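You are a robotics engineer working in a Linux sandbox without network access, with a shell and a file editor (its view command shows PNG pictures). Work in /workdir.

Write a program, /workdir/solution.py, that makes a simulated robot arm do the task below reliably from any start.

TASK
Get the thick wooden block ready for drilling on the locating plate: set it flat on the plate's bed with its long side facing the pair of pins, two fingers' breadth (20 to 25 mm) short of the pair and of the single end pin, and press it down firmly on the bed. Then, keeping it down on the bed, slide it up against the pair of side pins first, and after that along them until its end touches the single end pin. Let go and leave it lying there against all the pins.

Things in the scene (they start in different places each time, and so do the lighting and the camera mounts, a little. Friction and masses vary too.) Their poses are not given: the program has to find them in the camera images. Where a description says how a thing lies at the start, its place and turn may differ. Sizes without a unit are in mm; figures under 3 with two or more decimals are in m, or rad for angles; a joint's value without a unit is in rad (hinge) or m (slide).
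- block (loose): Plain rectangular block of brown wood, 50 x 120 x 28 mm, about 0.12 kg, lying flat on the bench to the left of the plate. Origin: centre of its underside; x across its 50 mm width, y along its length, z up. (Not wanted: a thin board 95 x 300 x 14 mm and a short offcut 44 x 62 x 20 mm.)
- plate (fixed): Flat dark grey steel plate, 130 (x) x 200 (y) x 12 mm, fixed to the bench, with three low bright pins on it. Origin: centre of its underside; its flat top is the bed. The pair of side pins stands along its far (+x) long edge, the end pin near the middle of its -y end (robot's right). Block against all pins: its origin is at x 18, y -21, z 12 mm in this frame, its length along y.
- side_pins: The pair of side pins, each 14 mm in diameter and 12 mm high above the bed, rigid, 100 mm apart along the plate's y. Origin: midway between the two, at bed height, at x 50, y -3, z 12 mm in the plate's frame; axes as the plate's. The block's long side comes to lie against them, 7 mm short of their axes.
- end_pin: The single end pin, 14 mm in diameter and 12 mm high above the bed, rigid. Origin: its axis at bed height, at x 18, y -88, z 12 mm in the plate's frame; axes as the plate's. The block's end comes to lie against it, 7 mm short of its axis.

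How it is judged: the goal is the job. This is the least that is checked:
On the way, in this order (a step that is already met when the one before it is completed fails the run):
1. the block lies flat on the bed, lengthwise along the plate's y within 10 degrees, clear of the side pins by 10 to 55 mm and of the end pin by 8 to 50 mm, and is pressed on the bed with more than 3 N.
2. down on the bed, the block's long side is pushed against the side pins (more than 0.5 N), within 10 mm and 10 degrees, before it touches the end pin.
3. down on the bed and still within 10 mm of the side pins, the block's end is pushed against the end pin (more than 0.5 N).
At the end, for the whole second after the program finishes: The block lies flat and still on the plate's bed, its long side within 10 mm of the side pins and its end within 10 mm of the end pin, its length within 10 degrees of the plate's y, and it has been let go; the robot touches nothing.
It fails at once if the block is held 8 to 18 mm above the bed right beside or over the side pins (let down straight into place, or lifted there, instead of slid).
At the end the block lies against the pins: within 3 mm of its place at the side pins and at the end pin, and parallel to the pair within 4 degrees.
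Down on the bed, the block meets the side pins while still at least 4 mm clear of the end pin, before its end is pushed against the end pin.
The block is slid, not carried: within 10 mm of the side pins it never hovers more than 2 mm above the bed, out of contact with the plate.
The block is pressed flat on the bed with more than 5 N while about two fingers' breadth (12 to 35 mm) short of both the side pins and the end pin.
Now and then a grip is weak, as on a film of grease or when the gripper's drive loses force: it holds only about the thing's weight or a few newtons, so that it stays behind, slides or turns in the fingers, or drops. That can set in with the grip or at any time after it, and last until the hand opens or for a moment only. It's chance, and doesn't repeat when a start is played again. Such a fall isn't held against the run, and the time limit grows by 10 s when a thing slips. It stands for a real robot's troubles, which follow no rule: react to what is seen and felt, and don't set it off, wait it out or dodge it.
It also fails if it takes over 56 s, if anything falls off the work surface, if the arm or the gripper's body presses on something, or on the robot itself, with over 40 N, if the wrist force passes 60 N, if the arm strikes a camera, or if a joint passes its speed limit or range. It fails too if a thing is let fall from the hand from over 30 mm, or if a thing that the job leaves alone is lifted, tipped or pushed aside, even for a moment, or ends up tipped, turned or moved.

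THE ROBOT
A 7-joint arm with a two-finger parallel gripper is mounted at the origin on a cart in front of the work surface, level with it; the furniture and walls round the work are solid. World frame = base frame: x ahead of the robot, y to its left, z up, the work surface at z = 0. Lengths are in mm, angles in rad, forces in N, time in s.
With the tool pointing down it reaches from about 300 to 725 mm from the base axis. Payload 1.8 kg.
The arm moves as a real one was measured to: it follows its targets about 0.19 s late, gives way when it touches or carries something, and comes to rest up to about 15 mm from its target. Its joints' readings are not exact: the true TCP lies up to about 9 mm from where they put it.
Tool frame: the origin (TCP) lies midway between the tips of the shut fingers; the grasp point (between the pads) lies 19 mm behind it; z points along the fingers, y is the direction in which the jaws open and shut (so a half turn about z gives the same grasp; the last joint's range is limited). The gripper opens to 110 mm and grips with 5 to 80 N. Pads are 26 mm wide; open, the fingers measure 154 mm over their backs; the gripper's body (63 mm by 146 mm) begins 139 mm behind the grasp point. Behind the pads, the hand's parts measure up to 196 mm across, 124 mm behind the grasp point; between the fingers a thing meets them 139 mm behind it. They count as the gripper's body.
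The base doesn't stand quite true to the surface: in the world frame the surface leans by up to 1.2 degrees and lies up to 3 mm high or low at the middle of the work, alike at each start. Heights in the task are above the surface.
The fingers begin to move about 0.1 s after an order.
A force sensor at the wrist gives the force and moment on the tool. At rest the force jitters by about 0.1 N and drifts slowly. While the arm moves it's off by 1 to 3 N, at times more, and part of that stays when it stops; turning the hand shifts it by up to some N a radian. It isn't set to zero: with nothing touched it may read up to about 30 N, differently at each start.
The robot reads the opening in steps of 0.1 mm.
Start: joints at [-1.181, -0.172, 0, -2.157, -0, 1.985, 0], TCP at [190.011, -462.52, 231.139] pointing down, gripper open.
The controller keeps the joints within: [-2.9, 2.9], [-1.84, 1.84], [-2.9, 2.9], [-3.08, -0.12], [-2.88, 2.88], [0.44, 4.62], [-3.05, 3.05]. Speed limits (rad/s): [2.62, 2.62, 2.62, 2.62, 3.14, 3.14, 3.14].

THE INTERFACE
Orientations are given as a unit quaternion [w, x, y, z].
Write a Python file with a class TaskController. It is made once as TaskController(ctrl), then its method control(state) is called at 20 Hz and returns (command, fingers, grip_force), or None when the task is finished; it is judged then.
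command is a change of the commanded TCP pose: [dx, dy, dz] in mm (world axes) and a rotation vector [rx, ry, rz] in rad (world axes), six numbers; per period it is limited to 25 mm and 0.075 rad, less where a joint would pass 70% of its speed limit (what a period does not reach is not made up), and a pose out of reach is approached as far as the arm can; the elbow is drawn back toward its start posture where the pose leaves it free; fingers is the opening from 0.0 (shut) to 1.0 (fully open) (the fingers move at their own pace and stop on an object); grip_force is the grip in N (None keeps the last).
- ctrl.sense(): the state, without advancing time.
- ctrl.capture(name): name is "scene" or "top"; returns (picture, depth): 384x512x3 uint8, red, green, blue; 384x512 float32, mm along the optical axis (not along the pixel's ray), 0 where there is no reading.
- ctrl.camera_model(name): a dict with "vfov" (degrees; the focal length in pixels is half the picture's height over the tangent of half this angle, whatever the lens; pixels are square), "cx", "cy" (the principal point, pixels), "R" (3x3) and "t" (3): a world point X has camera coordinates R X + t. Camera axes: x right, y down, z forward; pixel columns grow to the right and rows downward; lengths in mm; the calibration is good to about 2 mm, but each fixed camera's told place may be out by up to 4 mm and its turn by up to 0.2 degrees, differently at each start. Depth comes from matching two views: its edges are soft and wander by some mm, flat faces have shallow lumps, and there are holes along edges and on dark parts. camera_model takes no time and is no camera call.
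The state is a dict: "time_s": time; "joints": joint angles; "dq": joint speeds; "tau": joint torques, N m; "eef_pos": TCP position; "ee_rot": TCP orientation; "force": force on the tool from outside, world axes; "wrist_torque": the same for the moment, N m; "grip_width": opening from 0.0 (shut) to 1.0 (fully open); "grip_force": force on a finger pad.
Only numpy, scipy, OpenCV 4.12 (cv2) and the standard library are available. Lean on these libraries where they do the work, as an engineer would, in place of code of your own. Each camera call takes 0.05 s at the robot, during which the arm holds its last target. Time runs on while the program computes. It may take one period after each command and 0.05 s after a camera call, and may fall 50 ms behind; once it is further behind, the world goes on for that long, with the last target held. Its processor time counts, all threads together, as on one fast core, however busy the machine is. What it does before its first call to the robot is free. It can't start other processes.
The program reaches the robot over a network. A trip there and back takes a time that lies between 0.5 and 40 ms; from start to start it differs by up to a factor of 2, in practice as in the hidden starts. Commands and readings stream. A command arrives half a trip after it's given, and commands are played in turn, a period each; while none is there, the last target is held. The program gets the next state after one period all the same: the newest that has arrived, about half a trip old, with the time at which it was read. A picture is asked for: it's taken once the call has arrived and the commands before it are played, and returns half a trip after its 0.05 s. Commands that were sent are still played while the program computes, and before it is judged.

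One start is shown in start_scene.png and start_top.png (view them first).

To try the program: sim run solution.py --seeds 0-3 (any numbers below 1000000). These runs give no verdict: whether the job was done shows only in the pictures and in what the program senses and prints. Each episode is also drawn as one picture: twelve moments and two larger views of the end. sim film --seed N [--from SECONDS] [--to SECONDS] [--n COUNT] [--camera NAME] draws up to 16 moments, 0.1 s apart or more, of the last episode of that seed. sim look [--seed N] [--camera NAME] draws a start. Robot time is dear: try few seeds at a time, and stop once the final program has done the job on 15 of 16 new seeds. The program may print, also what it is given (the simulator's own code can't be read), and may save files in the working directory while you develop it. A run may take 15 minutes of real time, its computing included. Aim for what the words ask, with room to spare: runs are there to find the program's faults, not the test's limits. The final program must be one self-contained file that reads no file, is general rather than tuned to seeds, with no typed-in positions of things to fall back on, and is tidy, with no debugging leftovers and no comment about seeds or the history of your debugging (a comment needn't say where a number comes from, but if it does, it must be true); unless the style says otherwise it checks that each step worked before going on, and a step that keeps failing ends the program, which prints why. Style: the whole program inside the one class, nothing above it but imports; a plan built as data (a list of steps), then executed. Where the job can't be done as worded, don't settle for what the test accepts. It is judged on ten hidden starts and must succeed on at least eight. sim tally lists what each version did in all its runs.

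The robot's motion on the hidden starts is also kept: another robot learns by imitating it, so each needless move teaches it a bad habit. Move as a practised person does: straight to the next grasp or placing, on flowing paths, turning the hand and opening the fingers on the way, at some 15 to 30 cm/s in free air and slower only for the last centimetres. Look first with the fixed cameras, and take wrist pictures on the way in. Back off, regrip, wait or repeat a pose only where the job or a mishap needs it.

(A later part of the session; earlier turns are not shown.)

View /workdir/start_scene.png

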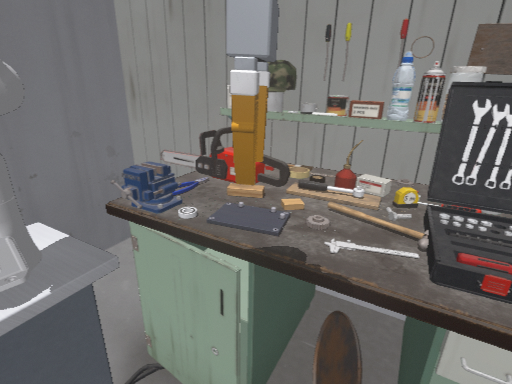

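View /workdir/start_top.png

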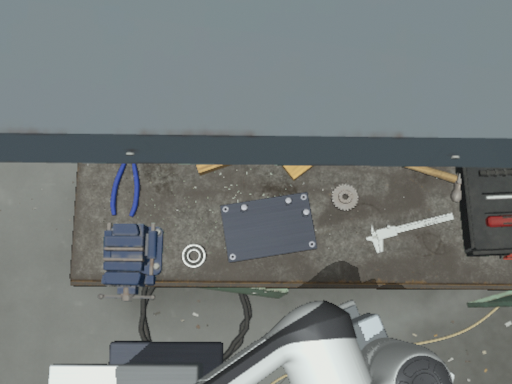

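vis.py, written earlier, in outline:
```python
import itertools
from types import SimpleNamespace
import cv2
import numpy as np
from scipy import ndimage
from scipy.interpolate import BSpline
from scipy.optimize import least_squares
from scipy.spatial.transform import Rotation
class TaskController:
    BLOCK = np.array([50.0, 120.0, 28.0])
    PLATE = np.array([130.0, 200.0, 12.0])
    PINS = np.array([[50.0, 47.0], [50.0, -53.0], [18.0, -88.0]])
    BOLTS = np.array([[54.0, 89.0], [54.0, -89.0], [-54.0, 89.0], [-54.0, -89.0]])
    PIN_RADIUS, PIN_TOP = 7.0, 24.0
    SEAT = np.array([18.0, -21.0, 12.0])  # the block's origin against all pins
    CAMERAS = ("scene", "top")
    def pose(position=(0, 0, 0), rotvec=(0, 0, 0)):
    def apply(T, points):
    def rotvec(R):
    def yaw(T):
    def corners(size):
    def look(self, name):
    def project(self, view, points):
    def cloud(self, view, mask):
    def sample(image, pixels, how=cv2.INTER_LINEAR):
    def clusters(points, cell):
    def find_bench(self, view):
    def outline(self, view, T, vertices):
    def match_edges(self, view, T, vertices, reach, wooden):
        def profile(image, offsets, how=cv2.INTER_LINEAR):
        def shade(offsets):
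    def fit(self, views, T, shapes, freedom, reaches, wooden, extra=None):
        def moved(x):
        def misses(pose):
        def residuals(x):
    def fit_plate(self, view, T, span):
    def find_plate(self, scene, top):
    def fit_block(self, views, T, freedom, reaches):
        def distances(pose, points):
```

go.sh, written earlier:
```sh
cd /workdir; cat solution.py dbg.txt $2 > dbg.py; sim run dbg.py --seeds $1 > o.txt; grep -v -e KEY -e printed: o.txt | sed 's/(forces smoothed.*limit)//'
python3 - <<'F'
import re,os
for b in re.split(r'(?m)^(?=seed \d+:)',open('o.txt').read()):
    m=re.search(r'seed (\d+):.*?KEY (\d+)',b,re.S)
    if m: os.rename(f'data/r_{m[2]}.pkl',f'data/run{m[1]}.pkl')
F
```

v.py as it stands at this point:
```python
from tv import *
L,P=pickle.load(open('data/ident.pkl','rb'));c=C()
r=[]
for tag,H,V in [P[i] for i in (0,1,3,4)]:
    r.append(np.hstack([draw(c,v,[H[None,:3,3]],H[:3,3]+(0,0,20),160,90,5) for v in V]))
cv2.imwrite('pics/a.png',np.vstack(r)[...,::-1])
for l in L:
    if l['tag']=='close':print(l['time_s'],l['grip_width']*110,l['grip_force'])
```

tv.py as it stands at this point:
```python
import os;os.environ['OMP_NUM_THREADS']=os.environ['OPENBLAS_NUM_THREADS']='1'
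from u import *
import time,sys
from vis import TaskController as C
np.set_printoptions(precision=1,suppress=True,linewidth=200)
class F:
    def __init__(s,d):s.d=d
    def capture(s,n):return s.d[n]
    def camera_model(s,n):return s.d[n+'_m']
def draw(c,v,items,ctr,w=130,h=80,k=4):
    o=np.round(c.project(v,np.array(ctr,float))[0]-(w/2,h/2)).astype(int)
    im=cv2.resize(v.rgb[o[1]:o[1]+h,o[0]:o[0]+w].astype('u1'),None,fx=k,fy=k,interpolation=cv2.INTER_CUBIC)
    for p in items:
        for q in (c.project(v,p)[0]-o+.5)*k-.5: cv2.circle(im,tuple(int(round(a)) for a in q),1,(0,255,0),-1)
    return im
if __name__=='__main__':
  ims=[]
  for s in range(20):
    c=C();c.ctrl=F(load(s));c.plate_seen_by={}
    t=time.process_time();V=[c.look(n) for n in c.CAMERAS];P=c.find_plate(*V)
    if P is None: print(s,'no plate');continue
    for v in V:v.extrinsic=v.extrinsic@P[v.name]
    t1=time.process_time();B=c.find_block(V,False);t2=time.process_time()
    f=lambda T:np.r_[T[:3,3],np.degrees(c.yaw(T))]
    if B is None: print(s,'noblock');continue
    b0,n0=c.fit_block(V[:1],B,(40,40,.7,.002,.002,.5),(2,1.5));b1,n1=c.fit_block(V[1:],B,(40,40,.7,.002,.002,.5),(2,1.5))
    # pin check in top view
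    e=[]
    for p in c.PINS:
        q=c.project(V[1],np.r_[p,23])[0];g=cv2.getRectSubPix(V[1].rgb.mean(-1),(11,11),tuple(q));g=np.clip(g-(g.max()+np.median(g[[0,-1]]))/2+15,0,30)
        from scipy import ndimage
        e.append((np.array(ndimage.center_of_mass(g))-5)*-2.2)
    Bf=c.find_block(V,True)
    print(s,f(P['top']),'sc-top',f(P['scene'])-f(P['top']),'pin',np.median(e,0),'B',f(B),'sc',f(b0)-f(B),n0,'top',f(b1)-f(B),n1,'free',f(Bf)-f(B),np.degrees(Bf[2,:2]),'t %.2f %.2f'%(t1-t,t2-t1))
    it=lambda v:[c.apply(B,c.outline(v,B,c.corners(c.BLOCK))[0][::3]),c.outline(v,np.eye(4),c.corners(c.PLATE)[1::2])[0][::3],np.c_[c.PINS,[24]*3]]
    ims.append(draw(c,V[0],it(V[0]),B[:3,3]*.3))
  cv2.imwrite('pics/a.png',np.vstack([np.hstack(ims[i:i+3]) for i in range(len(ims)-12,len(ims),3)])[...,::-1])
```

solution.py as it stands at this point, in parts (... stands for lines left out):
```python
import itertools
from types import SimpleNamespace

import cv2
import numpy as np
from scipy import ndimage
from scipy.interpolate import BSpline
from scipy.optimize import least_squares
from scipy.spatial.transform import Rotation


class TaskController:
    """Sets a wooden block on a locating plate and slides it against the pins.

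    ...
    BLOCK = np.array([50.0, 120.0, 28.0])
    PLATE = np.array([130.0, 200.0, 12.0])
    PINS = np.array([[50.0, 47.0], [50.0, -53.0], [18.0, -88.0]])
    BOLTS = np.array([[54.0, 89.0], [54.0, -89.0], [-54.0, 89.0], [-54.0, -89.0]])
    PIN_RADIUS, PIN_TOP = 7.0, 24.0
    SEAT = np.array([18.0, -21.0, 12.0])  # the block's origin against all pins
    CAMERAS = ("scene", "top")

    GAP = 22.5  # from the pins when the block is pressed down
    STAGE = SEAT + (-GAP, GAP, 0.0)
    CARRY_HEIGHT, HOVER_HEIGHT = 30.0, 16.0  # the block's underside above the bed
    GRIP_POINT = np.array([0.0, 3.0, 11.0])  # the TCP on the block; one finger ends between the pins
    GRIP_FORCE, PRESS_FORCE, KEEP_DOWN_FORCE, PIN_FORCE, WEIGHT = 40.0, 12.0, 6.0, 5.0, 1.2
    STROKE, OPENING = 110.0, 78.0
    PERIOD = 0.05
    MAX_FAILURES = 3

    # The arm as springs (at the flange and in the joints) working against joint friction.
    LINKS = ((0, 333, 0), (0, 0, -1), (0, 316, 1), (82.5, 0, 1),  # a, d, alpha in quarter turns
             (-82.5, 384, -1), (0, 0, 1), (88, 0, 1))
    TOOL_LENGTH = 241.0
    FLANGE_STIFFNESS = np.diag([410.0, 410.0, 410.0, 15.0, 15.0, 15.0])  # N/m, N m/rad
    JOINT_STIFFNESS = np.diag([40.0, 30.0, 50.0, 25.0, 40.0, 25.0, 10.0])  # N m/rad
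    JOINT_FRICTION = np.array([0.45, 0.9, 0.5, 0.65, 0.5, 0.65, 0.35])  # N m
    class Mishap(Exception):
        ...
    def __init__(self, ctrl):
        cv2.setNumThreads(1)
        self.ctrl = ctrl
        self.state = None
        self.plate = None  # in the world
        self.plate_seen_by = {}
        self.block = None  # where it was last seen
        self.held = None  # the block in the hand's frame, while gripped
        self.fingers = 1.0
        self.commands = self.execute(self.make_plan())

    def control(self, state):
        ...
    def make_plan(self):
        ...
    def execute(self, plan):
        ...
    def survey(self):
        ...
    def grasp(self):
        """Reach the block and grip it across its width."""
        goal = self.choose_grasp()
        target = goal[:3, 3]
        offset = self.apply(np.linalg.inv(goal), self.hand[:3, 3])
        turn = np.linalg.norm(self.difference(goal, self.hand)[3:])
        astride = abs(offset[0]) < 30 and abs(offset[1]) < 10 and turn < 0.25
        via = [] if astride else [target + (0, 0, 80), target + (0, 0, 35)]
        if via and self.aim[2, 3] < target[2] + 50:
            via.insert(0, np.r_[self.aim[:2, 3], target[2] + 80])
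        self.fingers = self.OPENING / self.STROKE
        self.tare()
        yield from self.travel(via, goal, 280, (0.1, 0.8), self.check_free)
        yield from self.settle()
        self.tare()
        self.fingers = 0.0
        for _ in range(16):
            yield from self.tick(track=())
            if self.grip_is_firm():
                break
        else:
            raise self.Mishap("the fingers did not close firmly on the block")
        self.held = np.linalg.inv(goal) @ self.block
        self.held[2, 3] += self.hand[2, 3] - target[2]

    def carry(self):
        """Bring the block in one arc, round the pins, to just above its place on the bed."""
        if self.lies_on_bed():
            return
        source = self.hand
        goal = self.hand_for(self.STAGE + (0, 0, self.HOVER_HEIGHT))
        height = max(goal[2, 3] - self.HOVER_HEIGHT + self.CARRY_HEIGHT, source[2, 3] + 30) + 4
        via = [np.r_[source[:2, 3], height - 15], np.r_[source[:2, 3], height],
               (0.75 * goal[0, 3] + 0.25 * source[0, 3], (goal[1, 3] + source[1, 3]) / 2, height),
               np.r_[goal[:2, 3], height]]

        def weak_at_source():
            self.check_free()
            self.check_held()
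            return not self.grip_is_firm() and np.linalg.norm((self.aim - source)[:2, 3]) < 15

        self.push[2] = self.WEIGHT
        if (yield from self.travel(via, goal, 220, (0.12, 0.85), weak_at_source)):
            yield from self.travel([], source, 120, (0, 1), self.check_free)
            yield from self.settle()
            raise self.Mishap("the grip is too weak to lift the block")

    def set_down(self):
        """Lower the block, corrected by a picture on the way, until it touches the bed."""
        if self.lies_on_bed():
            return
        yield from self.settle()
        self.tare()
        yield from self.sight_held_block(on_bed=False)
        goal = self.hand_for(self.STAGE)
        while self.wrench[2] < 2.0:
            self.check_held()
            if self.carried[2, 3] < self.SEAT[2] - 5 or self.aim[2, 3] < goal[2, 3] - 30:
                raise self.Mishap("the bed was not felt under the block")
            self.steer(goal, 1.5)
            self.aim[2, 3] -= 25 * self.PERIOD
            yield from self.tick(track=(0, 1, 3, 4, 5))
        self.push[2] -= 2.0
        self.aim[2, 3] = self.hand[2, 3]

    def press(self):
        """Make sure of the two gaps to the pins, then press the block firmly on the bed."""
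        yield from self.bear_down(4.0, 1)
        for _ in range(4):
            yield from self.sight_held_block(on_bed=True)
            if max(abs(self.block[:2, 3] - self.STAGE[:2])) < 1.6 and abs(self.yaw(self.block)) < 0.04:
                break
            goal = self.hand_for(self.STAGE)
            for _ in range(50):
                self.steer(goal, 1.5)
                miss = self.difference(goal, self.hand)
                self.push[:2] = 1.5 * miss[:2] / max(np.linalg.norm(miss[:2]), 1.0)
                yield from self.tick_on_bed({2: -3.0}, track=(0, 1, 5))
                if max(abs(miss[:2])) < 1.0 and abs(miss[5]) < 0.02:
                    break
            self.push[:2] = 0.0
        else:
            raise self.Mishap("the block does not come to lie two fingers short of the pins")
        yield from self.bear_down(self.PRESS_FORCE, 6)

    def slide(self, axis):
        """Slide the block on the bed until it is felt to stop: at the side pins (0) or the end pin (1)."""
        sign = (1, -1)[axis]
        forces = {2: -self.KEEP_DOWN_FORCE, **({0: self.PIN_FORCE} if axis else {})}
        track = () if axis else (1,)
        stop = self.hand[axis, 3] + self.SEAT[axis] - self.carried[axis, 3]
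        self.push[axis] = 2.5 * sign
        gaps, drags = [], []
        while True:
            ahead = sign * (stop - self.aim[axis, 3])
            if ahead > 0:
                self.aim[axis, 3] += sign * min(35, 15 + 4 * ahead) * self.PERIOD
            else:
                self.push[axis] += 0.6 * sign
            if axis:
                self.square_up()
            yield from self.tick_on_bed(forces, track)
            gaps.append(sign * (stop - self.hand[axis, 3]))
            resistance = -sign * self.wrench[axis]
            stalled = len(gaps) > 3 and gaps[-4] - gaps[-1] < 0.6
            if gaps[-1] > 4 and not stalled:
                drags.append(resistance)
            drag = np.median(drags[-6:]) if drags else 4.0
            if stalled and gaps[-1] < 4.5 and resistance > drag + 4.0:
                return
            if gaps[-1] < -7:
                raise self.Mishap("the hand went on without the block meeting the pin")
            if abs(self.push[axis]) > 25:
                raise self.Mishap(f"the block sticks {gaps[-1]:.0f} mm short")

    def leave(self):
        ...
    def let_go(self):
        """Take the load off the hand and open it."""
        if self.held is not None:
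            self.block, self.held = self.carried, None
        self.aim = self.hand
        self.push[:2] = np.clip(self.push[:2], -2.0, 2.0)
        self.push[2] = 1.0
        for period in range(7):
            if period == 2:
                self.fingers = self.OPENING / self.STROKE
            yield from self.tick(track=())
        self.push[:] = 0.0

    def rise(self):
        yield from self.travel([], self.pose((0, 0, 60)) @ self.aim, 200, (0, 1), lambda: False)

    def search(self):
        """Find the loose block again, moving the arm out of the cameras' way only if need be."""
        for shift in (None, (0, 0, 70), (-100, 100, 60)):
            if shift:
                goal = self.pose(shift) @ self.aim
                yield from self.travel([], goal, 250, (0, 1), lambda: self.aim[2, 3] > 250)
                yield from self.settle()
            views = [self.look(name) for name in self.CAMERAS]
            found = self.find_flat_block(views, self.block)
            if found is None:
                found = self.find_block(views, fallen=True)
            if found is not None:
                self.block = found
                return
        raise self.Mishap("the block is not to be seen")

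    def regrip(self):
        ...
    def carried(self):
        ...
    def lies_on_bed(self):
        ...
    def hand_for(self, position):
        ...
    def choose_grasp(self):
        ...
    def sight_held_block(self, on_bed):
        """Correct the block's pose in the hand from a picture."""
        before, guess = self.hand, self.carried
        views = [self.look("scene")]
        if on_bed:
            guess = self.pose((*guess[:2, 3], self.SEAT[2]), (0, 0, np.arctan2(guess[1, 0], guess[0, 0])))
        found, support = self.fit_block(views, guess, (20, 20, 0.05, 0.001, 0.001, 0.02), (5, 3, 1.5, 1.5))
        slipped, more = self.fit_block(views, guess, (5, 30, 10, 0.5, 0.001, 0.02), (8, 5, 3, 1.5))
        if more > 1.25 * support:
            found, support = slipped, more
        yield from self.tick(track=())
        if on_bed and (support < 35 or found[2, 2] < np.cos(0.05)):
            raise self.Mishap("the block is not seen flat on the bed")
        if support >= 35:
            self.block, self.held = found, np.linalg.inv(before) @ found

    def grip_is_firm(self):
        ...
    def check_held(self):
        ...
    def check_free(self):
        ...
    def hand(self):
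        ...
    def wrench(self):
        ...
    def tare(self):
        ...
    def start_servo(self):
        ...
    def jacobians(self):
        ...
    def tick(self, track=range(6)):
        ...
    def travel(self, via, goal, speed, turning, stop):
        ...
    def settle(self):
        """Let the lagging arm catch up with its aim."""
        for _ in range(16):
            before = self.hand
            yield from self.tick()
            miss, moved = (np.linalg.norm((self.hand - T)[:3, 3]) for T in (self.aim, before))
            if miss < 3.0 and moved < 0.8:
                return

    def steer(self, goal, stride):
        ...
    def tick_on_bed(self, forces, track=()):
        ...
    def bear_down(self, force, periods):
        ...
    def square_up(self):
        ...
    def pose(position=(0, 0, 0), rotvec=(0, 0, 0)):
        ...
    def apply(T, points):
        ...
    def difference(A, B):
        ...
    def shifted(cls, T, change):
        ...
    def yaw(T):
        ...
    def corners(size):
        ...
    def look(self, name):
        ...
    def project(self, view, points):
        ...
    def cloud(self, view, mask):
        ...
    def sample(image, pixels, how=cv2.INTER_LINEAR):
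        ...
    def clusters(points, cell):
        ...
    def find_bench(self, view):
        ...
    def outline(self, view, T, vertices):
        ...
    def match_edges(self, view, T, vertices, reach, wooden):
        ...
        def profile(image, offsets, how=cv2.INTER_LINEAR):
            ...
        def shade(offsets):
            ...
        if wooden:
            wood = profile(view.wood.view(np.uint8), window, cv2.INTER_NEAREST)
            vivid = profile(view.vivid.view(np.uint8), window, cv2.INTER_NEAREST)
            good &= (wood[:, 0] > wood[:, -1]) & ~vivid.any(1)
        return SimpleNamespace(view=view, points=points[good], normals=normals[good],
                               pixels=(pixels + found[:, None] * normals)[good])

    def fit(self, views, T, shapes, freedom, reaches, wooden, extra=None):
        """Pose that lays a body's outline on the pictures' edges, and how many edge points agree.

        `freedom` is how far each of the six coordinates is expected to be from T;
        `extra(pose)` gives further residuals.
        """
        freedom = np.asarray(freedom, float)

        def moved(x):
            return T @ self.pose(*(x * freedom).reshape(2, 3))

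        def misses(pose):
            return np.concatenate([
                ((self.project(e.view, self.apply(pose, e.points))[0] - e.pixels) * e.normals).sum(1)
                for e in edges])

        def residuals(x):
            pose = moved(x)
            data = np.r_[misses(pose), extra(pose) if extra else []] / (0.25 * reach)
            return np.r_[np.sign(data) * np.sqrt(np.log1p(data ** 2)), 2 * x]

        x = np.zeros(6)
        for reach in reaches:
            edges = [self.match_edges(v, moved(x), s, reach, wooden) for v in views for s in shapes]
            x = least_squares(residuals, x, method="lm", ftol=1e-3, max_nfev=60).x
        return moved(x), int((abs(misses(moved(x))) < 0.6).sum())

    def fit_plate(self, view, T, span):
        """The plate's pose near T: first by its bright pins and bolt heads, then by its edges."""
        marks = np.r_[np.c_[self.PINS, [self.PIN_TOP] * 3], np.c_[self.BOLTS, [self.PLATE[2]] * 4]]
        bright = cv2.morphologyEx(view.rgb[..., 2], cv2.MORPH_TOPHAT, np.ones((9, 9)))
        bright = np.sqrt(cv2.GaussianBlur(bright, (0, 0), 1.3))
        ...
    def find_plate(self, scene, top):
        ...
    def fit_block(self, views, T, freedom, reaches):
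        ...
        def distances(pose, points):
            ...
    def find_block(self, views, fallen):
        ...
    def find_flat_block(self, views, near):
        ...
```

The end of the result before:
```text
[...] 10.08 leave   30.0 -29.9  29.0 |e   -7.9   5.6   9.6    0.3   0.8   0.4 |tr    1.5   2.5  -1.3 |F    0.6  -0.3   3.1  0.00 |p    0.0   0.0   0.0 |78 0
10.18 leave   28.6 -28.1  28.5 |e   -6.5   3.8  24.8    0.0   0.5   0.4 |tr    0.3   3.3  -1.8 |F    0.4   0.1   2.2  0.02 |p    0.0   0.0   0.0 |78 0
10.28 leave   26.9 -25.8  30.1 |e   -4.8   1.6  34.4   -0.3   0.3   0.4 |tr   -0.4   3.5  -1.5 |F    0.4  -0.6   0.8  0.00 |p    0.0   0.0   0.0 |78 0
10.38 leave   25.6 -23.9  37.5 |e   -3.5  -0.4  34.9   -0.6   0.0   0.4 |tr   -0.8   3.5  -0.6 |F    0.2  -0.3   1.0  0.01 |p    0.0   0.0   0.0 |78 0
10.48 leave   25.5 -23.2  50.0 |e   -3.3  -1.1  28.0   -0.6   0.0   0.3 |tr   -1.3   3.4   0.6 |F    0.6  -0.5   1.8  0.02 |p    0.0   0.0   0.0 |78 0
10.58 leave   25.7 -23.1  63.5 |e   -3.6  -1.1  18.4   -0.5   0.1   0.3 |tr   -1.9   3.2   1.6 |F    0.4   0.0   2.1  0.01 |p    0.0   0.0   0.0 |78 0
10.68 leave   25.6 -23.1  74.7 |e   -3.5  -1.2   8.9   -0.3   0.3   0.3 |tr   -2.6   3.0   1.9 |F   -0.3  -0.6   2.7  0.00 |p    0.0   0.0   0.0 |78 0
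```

```bash
cd /workdir; sed -i 's/from vis import/from solution import/; s/c=C();/c=C(None);/' tv.py; cat > ov.py <<'E'
from tv import *
c=C(None);ims=[]
for s in sys.argv[1:]:
  L,P=pickle.load(open(f'data/run{s}.pkl','rb'))
  for tag,t,H,B,v in P[2:]:
    if v.name!='scene':continue
    T,n=c.fit_block([v],B,(20,20,.05,.001,.001,.02),(5,3,1.5,1.5));e=c.match_edges(v,T,c.corners(c.BLOCK),1.5,True)
    k=9;w,h=90,56;o=np.round(c.project(v,B[:3,3]+(0,0,20))[0]-(w/2,h/2)).astype(int)
    im=cv2.resize(v.rgb[o[1]:o[1]+h,o[0]:o[0]+w].astype('u1'),None,fx=k,fy=k,interpolation=cv2.INTER_NEAREST)
    f=lambda p:np.round((p-o+.5)*k-.5).astype(np.int32)
    cv2.polylines(im,[cv2.convexHull(f(c.project(v,c.apply(T,c.corners(c.BLOCK)))[0])),cv2.convexHull(f(c.project(v,c.corners(c.PLATE)[1::2])[0]))],True,(0,255,0))
    for q in f(e.pixels):cv2.circle(im,tuple(map(int,q)),2,(255,0,0),-1)
    for sg in(-1,1):cv2.polylines(im,[f(c.project(v,c.apply(H,np.array([[-13,sg*25,-30],[-13,sg*25,0],[13,sg*25,0],[13,sg*25,-30.]])))[0])],False,(0,200,255))
    cv2.putText(im,f'{s} {tag} {t:.1f} n{n}',(5,20),0,.6,(255,255,255));ims.append(im)
if len(ims)%2:ims.append(0*ims[0])
cv2.imwrite('pics/a.png',np.vstack([np.hstack(ims[i:i+2]) for i in range(0,len(ims),2)])[...,::-1])
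E
python3 ov.py 1
```

View /workdir/pics/a.png

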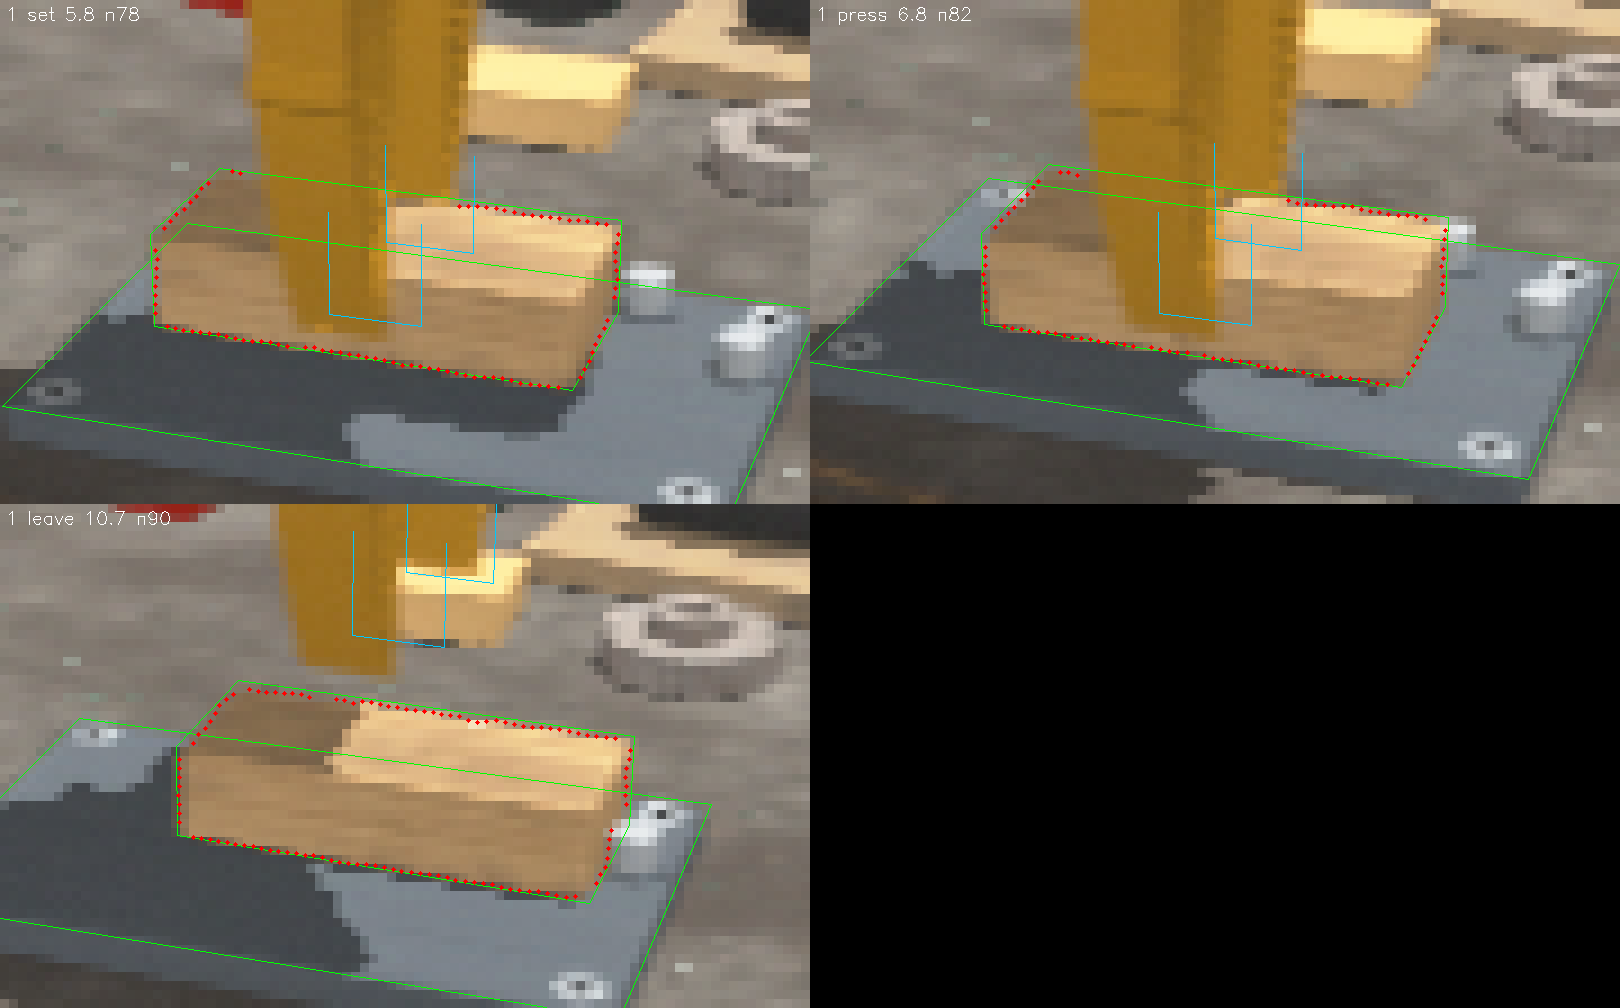

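```bash
cd /workdir; cat > ed.py <<'E'
class Ed:
    def __enter__(s): s.t=open('/workdir/solution.py').read();return s
    def __exit__(s,e,*a):
        if e is None: open('/workdir/solution.py','w').write(s.t)
    def r(s,a,b):
        assert s.t.count(a)==1,(s.t.count(a),a);s.t=s.t.replace(a,b)
    def m(s,name,new):
        import re
        m=re.search(r'    def %s\(.*?\n(?=\n    (def |@|# --)|\Z)'%name,s.t,re.S);assert m,name
        s.t=s.t[:m.start()]+new.lstrip('\n')+s.t[m.end():]
E
python3 - <<'E'
from ed import Ed
with Ed() as e:
    e.r("from scipy.interpolate import BSpline\n","")
    e.m('fit','''
    def fit(self, views, T, shapes, freedom, reaches, wooden, extra=None):
        """Pose that lays a body's outline on the pictures' edges, and how many edge points agree.

        `freedom` is how far each of the six coordinates is expected to be from T;
        `extra(pose)` gives further residuals. A seventh unknown is how many pixels
        the seen edges lie inside the sharp-cornered model.
        """
        def moved(x):
            return T @ self.pose(*(x[:6] * freedom).reshape(2, 3))

        def misses(x):
            pose = moved(x)
            return np.concatenate([
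                ((self.project(e.view, self.apply(pose, e.points))[0] - e.pixels) * e.normals).sum(1)
                for e in edges]) - (0.25 + 0.2 * x[6])

        def residuals(x):
            data = np.r_[misses(x), extra(moved(x)) if extra else []] / (0.35 * reach)
            return np.r_[np.sign(data) * np.sqrt(np.log1p(data ** 2)), 2 * x]

        x = np.zeros(7)
        for reach in reaches:
            edges = [self.match_edges(v, moved(x), s, reach, wooden) for v in views for s in shapes]
            x = least_squares(residuals, x, method="lm", ftol=1e-4, max_nfev=80).x
        return moved(x), int((abs(misses(x)) < 0.6).sum())
''')
    e.m('travel','''
    def travel(self, legs, goal=None, stop=None):
        """Flow through `legs` of (point, speed), turning to the goal's attitude along the longest.

        Returns True if `stop()` ended the move early.
        """
        start = self.aim.copy()
        points = np.array([start[:3, 3]] + [point for point, _ in legs])
        lengths = np.linalg.norm(np.diff(points, axis=0), axis=1)
        durations = lengths / [speed for _, speed in legs] + 1e-3
        turn = np.zeros(3) if goal is None else self.difference(goal, start)[3:]
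        longest = lengths.argmax()
        durations[longest] = max(durations[longest], np.linalg.norm(turn) / self.TURN_RATE)
        knots = np.r_[0, durations.cumsum()]
        changes = np.c_[points - points[0], np.outer(np.arange(len(points)) > longest, turn)]
        window = np.hanning(15)[1:-1]
        times = self.PERIOD * np.arange(-5, np.ceil(knots[-1] / self.PERIOD) + 7)
        path = np.array([np.interp(times, knots, column) for column in changes.T])
        for change in ndimage.convolve1d(path, window / window.sum(), mode="nearest").T:
            self.aim = self.shifted(start, change)
            yield from self.tick()
            if stop and stop():
                return True
        return False
''')
    e.r("    PERIOD = 0.05\n","    PERIOD, TURN_RATE = 0.05, 1.25\n")
    e.r("[0.0, 3.0, 11.0]","[0.0, 5.0, 12.0]");e.r("110.0, 78.0","110.0, 84.0")
    e.r('''        via = [] if astride else [target + (0, 0, 80), target + (0, 0, 35)]
        if via and self.aim[2, 3] < target[2] + 50:
            via.insert(0, np.r_[self.aim[:2, 3], target[2] + 80])
''','''        legs = [(target, 70)]
        if not astride:
            legs = [(target + (0, 0, 80), 280), (target + (0, 0, 22), 140)] + legs
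            if self.aim[2, 3] < target[2] + 40:
                legs.insert(0, (np.r_[self.aim[:2, 3], target[2] + 80], 200))
''')
    e.r("self.travel(via, goal, 280, (0.1, 0.8), self.check_free)","self.travel(legs, goal, self.check_free)")
    e.r('''        via = [np.r_[source[:2, 3], height - 15], np.r_[source[:2, 3], height],
               (0.75 * goal[0, 3] + 0.25 * source[0, 3], (goal[1, 3] + source[1, 3]) / 2, height),
               np.r_[goal[:2, 3], height]]
''','''        bend = goal[:2, 3] + (0.25, 0.6) * (source - goal)[:2, 3]
        legs = [(np.r_[source[:2, 3], height], 140), (np.r_[bend, height], 230),
                (np.r_[goal[:2, 3], height], 190), (goal[:3, 3], 70)]
''')
    e.r("source[2, 3] + 30) + 4","source[2, 3] + 30)")
    e.r("self.travel(via, goal, 220, (0.12, 0.85), weak_at_source)","self.travel(legs, goal, weak_at_source)")
    e.r("self.travel([], source, 120, (0, 1), self.check_free)","self.travel([(source[:3, 3], 100)], source, self.check_free)")
    e.r("self.travel([], self.pose((0, 0, 60)) @ self.aim, 200, (0, 1), lambda: False)","self.travel([(self.aim[:3, 3] + (0, 0, 60), 200)])")
    e.r('''                goal = self.pose(shift) @ self.aim
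                yield from self.travel([], goal, 250, (0, 1), lambda: self.aim[2, 3] > 250)
''','''                yield from self.travel([(self.aim[:3, 3] + shift, 250)])
''')
    e.r("            if shift:\n","            if shift and self.aim[2, 3] < 200:\n")
    # turn spread over horizontal travel
    e.r("turning to the goal's attitude along the longest.","turning to the goal's attitude while moving across.")
    e.r('''        longest = lengths.argmax()
        durations[longest] = max(durations[longest], np.linalg.norm(turn) / self.TURN_RATE)
        knots = np.r_[0, durations.cumsum()]
''','''        across = np.linalg.norm(np.diff(points[:, :2], axis=0), axis=1) + 1e-3
        shares = across / across.sum()
        knots = np.r_[0, np.maximum(durations, shares * np.linalg.norm(turn) / self.TURN_RATE).cumsum()]
''')
    e.r("np.outer(np.arange(len(points)) > longest, turn)","np.outer(np.r_[0, shares.cumsum()], turn)")
    e.m('set_down','''
    def set_down(self):
        """Lower the block, corrected by a picture on the way, until it touches the bed."""
        if not self.lifted:
            return
        for period in itertools.count():
            if period == 3:
                self.tare()
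                self.sight_held_block(on_bed=False)
            goal, height = self.hand_for(self.STAGE), self.carried[2, 3] - self.SEAT[2]
            self.steer(goal, 2.0)
            self.aim[2, 3] -= 22 * self.PERIOD
            yield from self.tick(track=(0, 1, 3, 4, 5))
            self.check_held()
            self.check_free()
            if period > 3 and self.wrench[2] > (3.0 if height < 6 else 7.0):
                break
            if height < -5 or self.aim[2, 3] < goal[2, 3] - 30:
                raise self.Mishap("the bed was not felt under the block")
        self.push[2] -= 3.0
        self.aim[2, 3] = self.hand[2, 3]
''')
    e.r('''        if self.lies_on_bed():
            return
        source''','''        self.lifted = not self.lies_on_bed()
        if not self.lifted:
            return
        source''')
    e.r("        self.fingers = 1.0\n","        self.reverse = False  # whether the block is to be turned end for end\n        self.lifted = False\n        self.fingers = 1.0\n")
    e.r("30.0, 16.0  #","32.0, 18.0  #")
    e.t=e.t.replace("yield from self.sight_held_block","self.sight_held_block")
    e.r('''        before, guess = self.hand, self.carried
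        views = [self.look("scene")]
''','''        before = self.hand
        views = [self.look("scene")]
        self.state = self.ctrl.sense()
        hand = self.shifted(before, self.difference(self.hand, before) / 2)
        guess = hand @ self.held
''')
    e.r("        yield from self.tick(track=())\n        if on_bed and","        if on_bed and")
    e.r("np.linalg.inv(before) @ found","np.linalg.inv(hand) @ found")
    e.r("self.push[axis] = 2.5 * sign","self.push[axis] = 1.5 * sign")
    e.r('''        self.push[:2] = np.clip(self.push[:2], -2.0, 2.0)
        self.push[2] = 1.0
''','''        self.aims = [self.hand] * len(self.aims)
        self.push[:] = self.rubbing[:] = 0.0
''')
    e.r("            yield from self.tick(track=())\n        self.push[:] = 0.0\n","            yield from self.tick(track=())\n")
    e.r("for period in range(7):","for period in range(5):")
E
sed -i 's/yield from super().sight/super().sight/' dbg.txt; python3 tv.py | cut -c40-; bash go.sh 2-5
```

```text
[-4.7 -4.3 -0.1 -0. ] pin [0.1 0.6] B [178.4 136.2  -0.4  79.7] sc [-1.8  0.2 -0.1 -0.3] 59 top [ 0.3 -0.2 -0.1 -0.2] 58 free [ 0.   0.3 -0.5  0.4] [-0.1  0.1] t 0.16 0.06
[ 1.7 -6.9 -0.1 -0. ] pin [ 0.6 -0.4] B [150.4 126.9  -0.3 -50.6] sc [-1.1 -0.7 -0.  -0.2] 56 top [ 0.2  0.1 -0.1 -0.1] 65 free [ 0.2  0.  -0.7 -0.2] [0.4 0.1] t 0.17 0.23
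[-2.4  3.9  0.  -0. ] pin [0.5 0.4] B [ 76.3 203.    0.4  33.9] sc [-0.2  1.2 -0.  -0.9] 76 top [ 0.2 -0.2 -0.   0.1] 83 free [-0.2  0.1  0.2  0.2] [-0.1  0.5] t 0.16 0.06
[-1.   4.2  0.  -0. ] pin [ 0.2 -0.1] B [148.5 105.4  -0.7 -21.9] sc [-1.4  0.   0.1 -0.7] 70 top [ 0.5 -0.  -0.  -0.2] 57 free [ 0.4  0.2 -0.7 -0.1] [-0.1 -0. ] t 0.16 0.06
[ 5.   0.2  0.1 -0. ] pin [ 1.4 -0.3] B [ 21.2 199.3   0.1  87.4] sc [-2.8  1.1 -0.  -1.3] 62 top [ 0.2 -0.8 -0.1 -1. ] 58 free [ 0.  -0.3  1.  -1. ] [ 2.1 -1.3] t 0.16 0.32
[ 1.2 -0.6 -0.  -0. ] pin [ 0.7 -0.4] B [ -3.2 200.2   0.2 -31.6] sc [-0.1  1.7  0.1 -0.3] 65 top [-0.  -0.2 -0.2  0. ] 139 free [-0.1  0.1  0.3  0.1] [ 0.2 -0.6] t 0.16 0.06
[ 1.   3.   0.1 -0. ] pin [ 0.6 -0.3] B [ 80.3 201.9  -0.3  40. ] sc [-0.  -1.2  0.  -2.4] 80 top [-0.2  0.5  0.2  0. ] 65 free [ 0.4  1.  -0.1 -1.2] [4.2 0.4] t 0.16 0.06
[-1.7  0.1 -0.  -0. ] pin [ 0.5 -0.6] B [ 98.3 274.8  -0.3  17.7] sc [-1.1 -0.1  0.1  0.2] 84 top [ 0.5 -0.1  0.1  0. ] 44 free [ 0.2  0.2 -0.1  0.2] [0.9 0.1] t 0.15 0.06
[ 5.9  2.4  0.1 -0. ] pin [ 0.8 -0.2] B [104.1 177.3   0.4  35.1] sc [-0.6  0.9  0.1  0.5] 89 top [ 0.1 -0.2  0.1  0. ] 142 free [0.3 0.4 0.2 0.2] [2.1 0.7] t 0.16 0.06
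[-8.5 -1.1 -0.2 -0. ] pin [ 0.5 -0.2] B [ 42.7 181.4   0.4 -61.6] sc [0.2 1.8 0.  0.7] 54 top [-0.4 -0.3 -0.1  0.2] 131 free [-0.7  0.4  0.7  0.3] [ 3.  -0.8] t 0.15 0.07
 [ 0.3 -1.3 -0.  -0. ] pin [ 0.3 -0.2] B [ 41.  224.8  -0.2 -14.3] sc [-0.4  0.9  0.   0.2] 70 top [ 0.2 -0.1 -0.1 -0.1] 67 free [ 0.1  0.1 -0.2 -0. ] [-0.2  0.1] t 0.15 0.05
 [-0.1  0.3 -0.  -0. ] pin [0.4 0.2] B [ 66.9 255.5  -0.1  59.7] sc [ 0.9 -0.3 -0.1 -1. ] 76 top [-0.1  0.1 -0.1  0.1] 109 free [-0.  -0.  -0.1  0.1] [-0.3  0.4] t 0.15 0.22
 [ 3.4 -1.1  0.  -0. ] pin [ 0.5 -0.5] B [ 91.5 256.2   0.   80. ] sc [-0.6  0.6 -0.  -0.7] 72 top [-0.1 -0.2  0.  -0.2] 89 free [-0.   0.5  0.2 -0.4] [ 2.9 -0. ] t 0.15 0.06
 [-3.1  0.4 -0.  -0. ] pin [ 0.3 -0.2] B [  9.3 213.    0.3 -84.5] sc [ 0.   0.5 -0.  -0.6] 78 top [ 0.  -0.  -0.   0.1] 84 free [-0.1  0.1  0.1  0.1] [0.6 0.4] t 0.15 0.16
 [-0.3 -3.6 -0.1 -0. ] pin [ 0.5 -0.8] B [ 47.2 205.3   0.1 -63. ] sc [ 0.3  0.8 -0.  -0.6] 58 top [ 0.1 -0.1 -0.2  0.1] 142 free [-0.4  0.3 -0.  -0.1] [1.9 0.9] t 0.16 0.06
 [ 2.  -5.2 -0.  -0. ] pin [ 0.6 -0.6] B [  1.  252.4   0.4 -56.3] sc [ 0.2  0.9  0.1 -0.1] 63 top [-0.3 -0.3 -0.2  0. ] 124 free [ 0.1 -0.7  0.6 -0.1] [-2.6 -0.3] t 0.15 0.07
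 [ 1.5  3.2  0.  -0. ] pin [ 0.7 -0.4] B [ 24.2 199.4   0.4 -42.6] sc [ 0.9 -0.2  0.1  0.1] 56 top [-0.2 -0.   0.1 -0. ] 141 free [-0.6  0.2  0.6  0.1] [ 2.3 -0.2] t 0.16 0.06
 [ 8.1  2.7  0.2 -0. ] pin [ 0.9 -0. ] B [110.3 264.7   0.4 -71.7] sc [-0.5  1.  -0.  -1.3] 53 top [ 4.9  0.2 -0.  -1.4] 30 free [ 0.1 -0.2  0.6 -0.2] [-0.1 -0.1] t 0.26 0.06
 [ 0.6 -7.3 -0.1 -0. ] pin [ 0.6 -0.1] B [-28.  213.5   0.6 -86.3] sc [ 0.1  0.9 -0.  -0.2] 86 top [ 0.1 -0.1 -0.2  0. ] 141 free [-0.2 -0.1  0.4  0. ] [0.1 0.2] t 0.17 0.06
 [-3.1 -2.8 -0.1 -0. ] pin [ 0.2 -0.5] B [ 56.9 217.8   0.1  13.5] sc [-0.6  0.7  0.1 -0.4] 86 top [ 0.1 -0.2 -0.1  0. ] 137 free [ 0.2  0.   0.  -0. ] [ 0.5 -0.1] t 0.18 0.27
seed 2: ran (14.53 s, 0.29 s of it while the program computed)
  peaks : {'wrist_N': 10.69, 'joint_speed': 0.19}
       0.00 survey blk [ 76.2 203.    0.4   0.   -0.   33.9] hand [-248.2 -198.2  241.3] F [  0.1  -4.4 -16. ] M*10 [ 1.4 -2.2  0.6]
       3.96 grasp  blk [ 76.  201.7   0.4  -0.3  -0.3  34.1] hand [ 73.2 206.   10.9] F [-0.4  0.5  1. ] M*10 [ 2.3  0.9 -0. ]
       6.16 carry  blk [-6.7  2.1 31.1 -0.  -0.1  0.2] hand [-6.7  7.1 41.6] F [-0.2 -0.1 -1.3] M*10 [-1.7 -0.3  0.1]
          sight False [-6.7  2.4 28.  -0.  -0.1  0. ] -> [-9.2  2.4 27.7 -0.  -0.1 -0.3] [66, 67]
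       7.22 set    blk [-3.9  2.4 13.4 -0.   0.1 -0.1] hand [-1.3  7.6 24. ] F [-0.7  0.7  3.6] M*10 [ 1.2  2.1 -0.2]
          sight True [-3.8  2.3 13.4 -0.   0.1 -0.1] -> [-1.1  4.2 12.   0.  -0.  -0.1] [67, 66]
          sight True [-3.8  1.2 12.   0.1  0.   0. ] -> [-3.8  1.4 12.   0.  -0.   0. ] [66, 65]
       9.45 press  blk [-4.6  1.8 11.7  0.1 -0.   0. ] hand [-4.8  4.8 23.7] F [ 1.1 -0.7 11.6] M*10 [-3.2 -1.3  0.4]
      10.65 side   blk [21.1  2.4 12.2  0.1  0.5  0. ] hand [20.8  5.4 24.2] F [-5.5  0.4  6.4] M*10 [ 0.2 19.8 -0.2]
      11.85 end    blk [ 21.6 -20.   12.5   0.1   0.7  -0.8] hand [ 21.4 -17.1  24.5] F [-4.6  6.5  6. ] M*10 [20.5 18.2 -0.6]
      TRAVEL [ 26.1 -21.9]
          search [ 20.8 -19.6  12.    0.   -0.   -0.4] [93, 92]
      13.05 leave  blk [ 20.8 -19.6  12.    0.   -0.   -0.4] hand [ 24.7 -17.5  87.3] F [0.  0.5 2.3] M*10 [ 0.   0.5 -0. ]
    The block lies against all three pins.
seed 3: ran (12.59 s, 0.3 s of it while the program computed)
  peaks : {'wrist_N': 11.41, 'joint_speed': 0.32}
       0.00 survey blk [148.6 105.4  -0.7  -0.   -0.  -22. ] hand [-234.4 -135.5  237.6] F [ 5.3 -0.2  0.3] M*10 [-0.1 -0.7  0.4]
       3.69 grasp  blk [148.8 104.3  -0.7  -0.4  -0.  -21.9] hand [150.7 109.    9.5] F [-1.4  1.1  1.3] M*10 [ 1.6  2.2 -0.2]
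       5.74 carry  blk [-7.2  0.8 33.5 -0.1 -0.1  0.1] hand [-7.2  5.9 43.8] F [ 0.2  0.7 -0.4] M*10 [0.3 0.3 0. ]
          sight False [-7.1  1.  29.9 -0.  -0.1  0.2] -> [-9.5  4.2 29.4 -0.  -0.1 -0.2] [81, 80]
       6.81 set    blk [-5.9  3.2 12.1 -0.1 -0.   0.1] hand [-3.3  5.1 22.4] F [-1.5  1.9  9.9] M*10 [5.5 7.6 0.1]
          sight True [-4.9  2.5 12.2 -0.1  0.1  0.1] -> [-4.3  2.7 12.  -0.   0.   0.1] [80, 80]
       7.58 press  blk [-4.1  2.6 11.7  0.  -0.   0.1] hand [-2.   4.1 22.2] F [-1.5  0.9 12.2] M*10 [ 4.   7.7 -0.2]
       8.62 side   blk [20.1  2.3 11.7  0.4 -0.3 -0.2] hand [22.3  3.8 22.1] F [-6.1  0.5  6.2] M*10 [ 0.7 22.7 -1.1]
       9.88 end    blk [ 20.4 -20.5  11.8   0.4  -0.3  -1. ] hand [ 22.6 -19.   22.2] F [-5.3  7.   6. ] M*10 [22.5 19.4 -0.6]
      TRAVEL [ 24.6 -23.2]
          search [ 19.1 -20.4  12.   -0.   -0.   -1.5] [105, 103]
      11.07 leave  blk [ 19.1 -20.4  12.   -0.   -0.   -1.5] hand [ 28.7 -21.6  83.6] F [-0.1  0.3  1.2] M*10 [0.  0.  0.1]
    The block lies against all three pins.
seed 4: ran (15.2 s, 0.53 s of it while the program computed)
  peaks : {'wrist_N': 10.2, 'joint_speed': 0.3}
       0.00 survey blk [ 21.2 199.4   0.1  -0.    0.   87.5] hand [-302.7 -159.1  237.6] F [-12.7  -3.3  -3.8] M*10 [-1.1  3.4  1. ]
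       4.05 grasp  blk [ 21.7 198.4   0.1   0.1  -0.4  87.7] hand [ 16.7 198.6  10.2] F [-0.1  1.1  1.9] M*10 [ 5.6  1.1 -0.2]
       6.40 carry  blk [-8.2  1.2 31.2 -0.1 -0.4  0.1] hand [-8.1  6.2 41.4] F [-1.4  0.5 -1.1] M*10 [-0.7 -0.   1.7]
          sight False [-7.3  2.7 28.5 -0.  -0.4 -0.2] -> [-14.3   3.3  28.3  -0.   -0.3  -0.9] [68, 67]
       7.52 set    blk [-2.6  3.4 12.6  0.4  0.3 -0.6] hand [ 4.7  8.2 22.8] F [-0.9  0.4  3.3] M*10 [-0.1  2.3 -0.3]
          sight True [-2.5  3.3 12.6  0.4  0.4 -0.5] -> [-1.3  4.  12.   0.  -0.  -0.6] [70, 69]
          sight True [-3.8  1.5 12.4  0.6  0.2  0.1] -> [-3.3  1.9 12.   0.  -0.  -0.2] [70, 70]
       9.95 press  blk [-4.7  2.5 11.   0.  -0.1 -0. ] hand [ 0.6  6.1 22.3] F [ 1.1 -0.6 11.6] M*10 [-2.8 -0.7 -0.6]
      11.30 side   blk [21.6  2.  11.6 -0.4  0.6  0. ] hand [26.8  5.7 23. ] F [-5.6  0.1  5.4] M*10 [-0.8 20.  -0.1]
      12.50 end    blk [ 21.8 -19.9  11.9  -0.4   0.8  -0.5] hand [ 27.  -16.2  23.3] F [-4.9  6.6  5.7] M*10 [20.  18.3  0.1]
      TRAVEL [ 26.4 -22.3]
          search [ 20.1 -19.6  12.   -0.   -0.   -0.5] [80, 81]
      13.70 leave  blk [ 20.1 -19.6  12.   -0.   -0.   -0.5] hand [ 27.7 -17.   86.9] F [-0.4  0.4  2.5] M*10 [-0.3  0.9  0.1]
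    The block lies against all three pins.
seed 5: ran (14.74 s, 0.3 s of it while the program computed)
  peaks : {'wrist_N': 10.76, 'joint_speed': 0.39}
       0.00 survey blk [ -3.1 200.1   0.2  -0.   -0.  -31.6] hand [-318.5 -112.9  236.7] F [  3.7 -12.9  -2.5] M*10 [-8.8 -1.8 -3.8]
       3.71 grasp  blk [ -2.7 199.9   0.2  -0.2   0.1 -31.6] hand [ -0.1 204.2   9.8] F [-1.8  0.9  1.9] M*10 [ 1.9  4.5 -0.2]
       5.81 carry  blk [-7.1 -0.6 30.4 -0.2 -0.4  0.3] hand [-7.   4.5 40. ] F [-0.4 -0.1 -0.9] M*10 [0.  0.4 0.2]
          sight False [-7.4  0.6 27.9 -0.1 -0.6  0.4] -> [-12.9   6.1  27.8  -0.1  -0.5   0.1] [80, 81]
       6.83 set    blk [-4.4  2.4 12.7 -0.   0.  -0.2] hand [ 1.4  2.1 22.3] F [-0.8  0.9  7.4] M*10 [ 3.   5.6 -0. ]
          sight True [-4.   2.2 12.7 -0.   0.1 -0.4] -> [-1.5  3.3 12.  -0.   0.   0. ] [77, 78]
          sight True [-3.7  1.1 12.1  0.4  0.2  0.1] -> [-3.4  0.9 12.  -0.   0.   0.4] [76, 77]
       9.65 press  blk [-4.1  1.3 11.5  0.  -0.   0.3] hand [-1.2  0.  22. ] F [ 1.2 -0.5 12.3] M*10 [-2.  -0.2  0.1]
      10.85 side   blk [20.7  2.5 12.  -0.2  0.3  0.7] hand [23.6  1.2 22.4] F [-5.1  1.1  6.2] M*10 [ 3.4 20.2 -2.1]
      12.05 end    blk [ 21.3 -20.4  12.2   0.    0.6  -0.5] hand [ 24.1 -21.7  22.7] F [-4.6  6.9  5.8] M*10 [21.7 18.2 -0.3]
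      TRAVEL [ 25.3 -21.7]
          search [ 19.2 -19.8  12.   -0.   -0.   -0.5] [86, 85]
      13.25 leave  blk [ 19.2 -19.8  12.   -0.   -0.   -0.5] hand [ 27.  -23.7  85.9] F [-0.1  0.3  1.9] M*10 [-0.1  0.9 -0.5]
    The block lies against all three pins.
seed 2 drawn, picture: /workdir/pics/film_26_2.png
seed 3 drawn, picture: /workdir/pics/film_26_3.png
seed 4 drawn, picture: /workdir/pics/film_26_4.png
seed 5 drawn, picture: /workdir/pics/film_26_5.png
4 run
```

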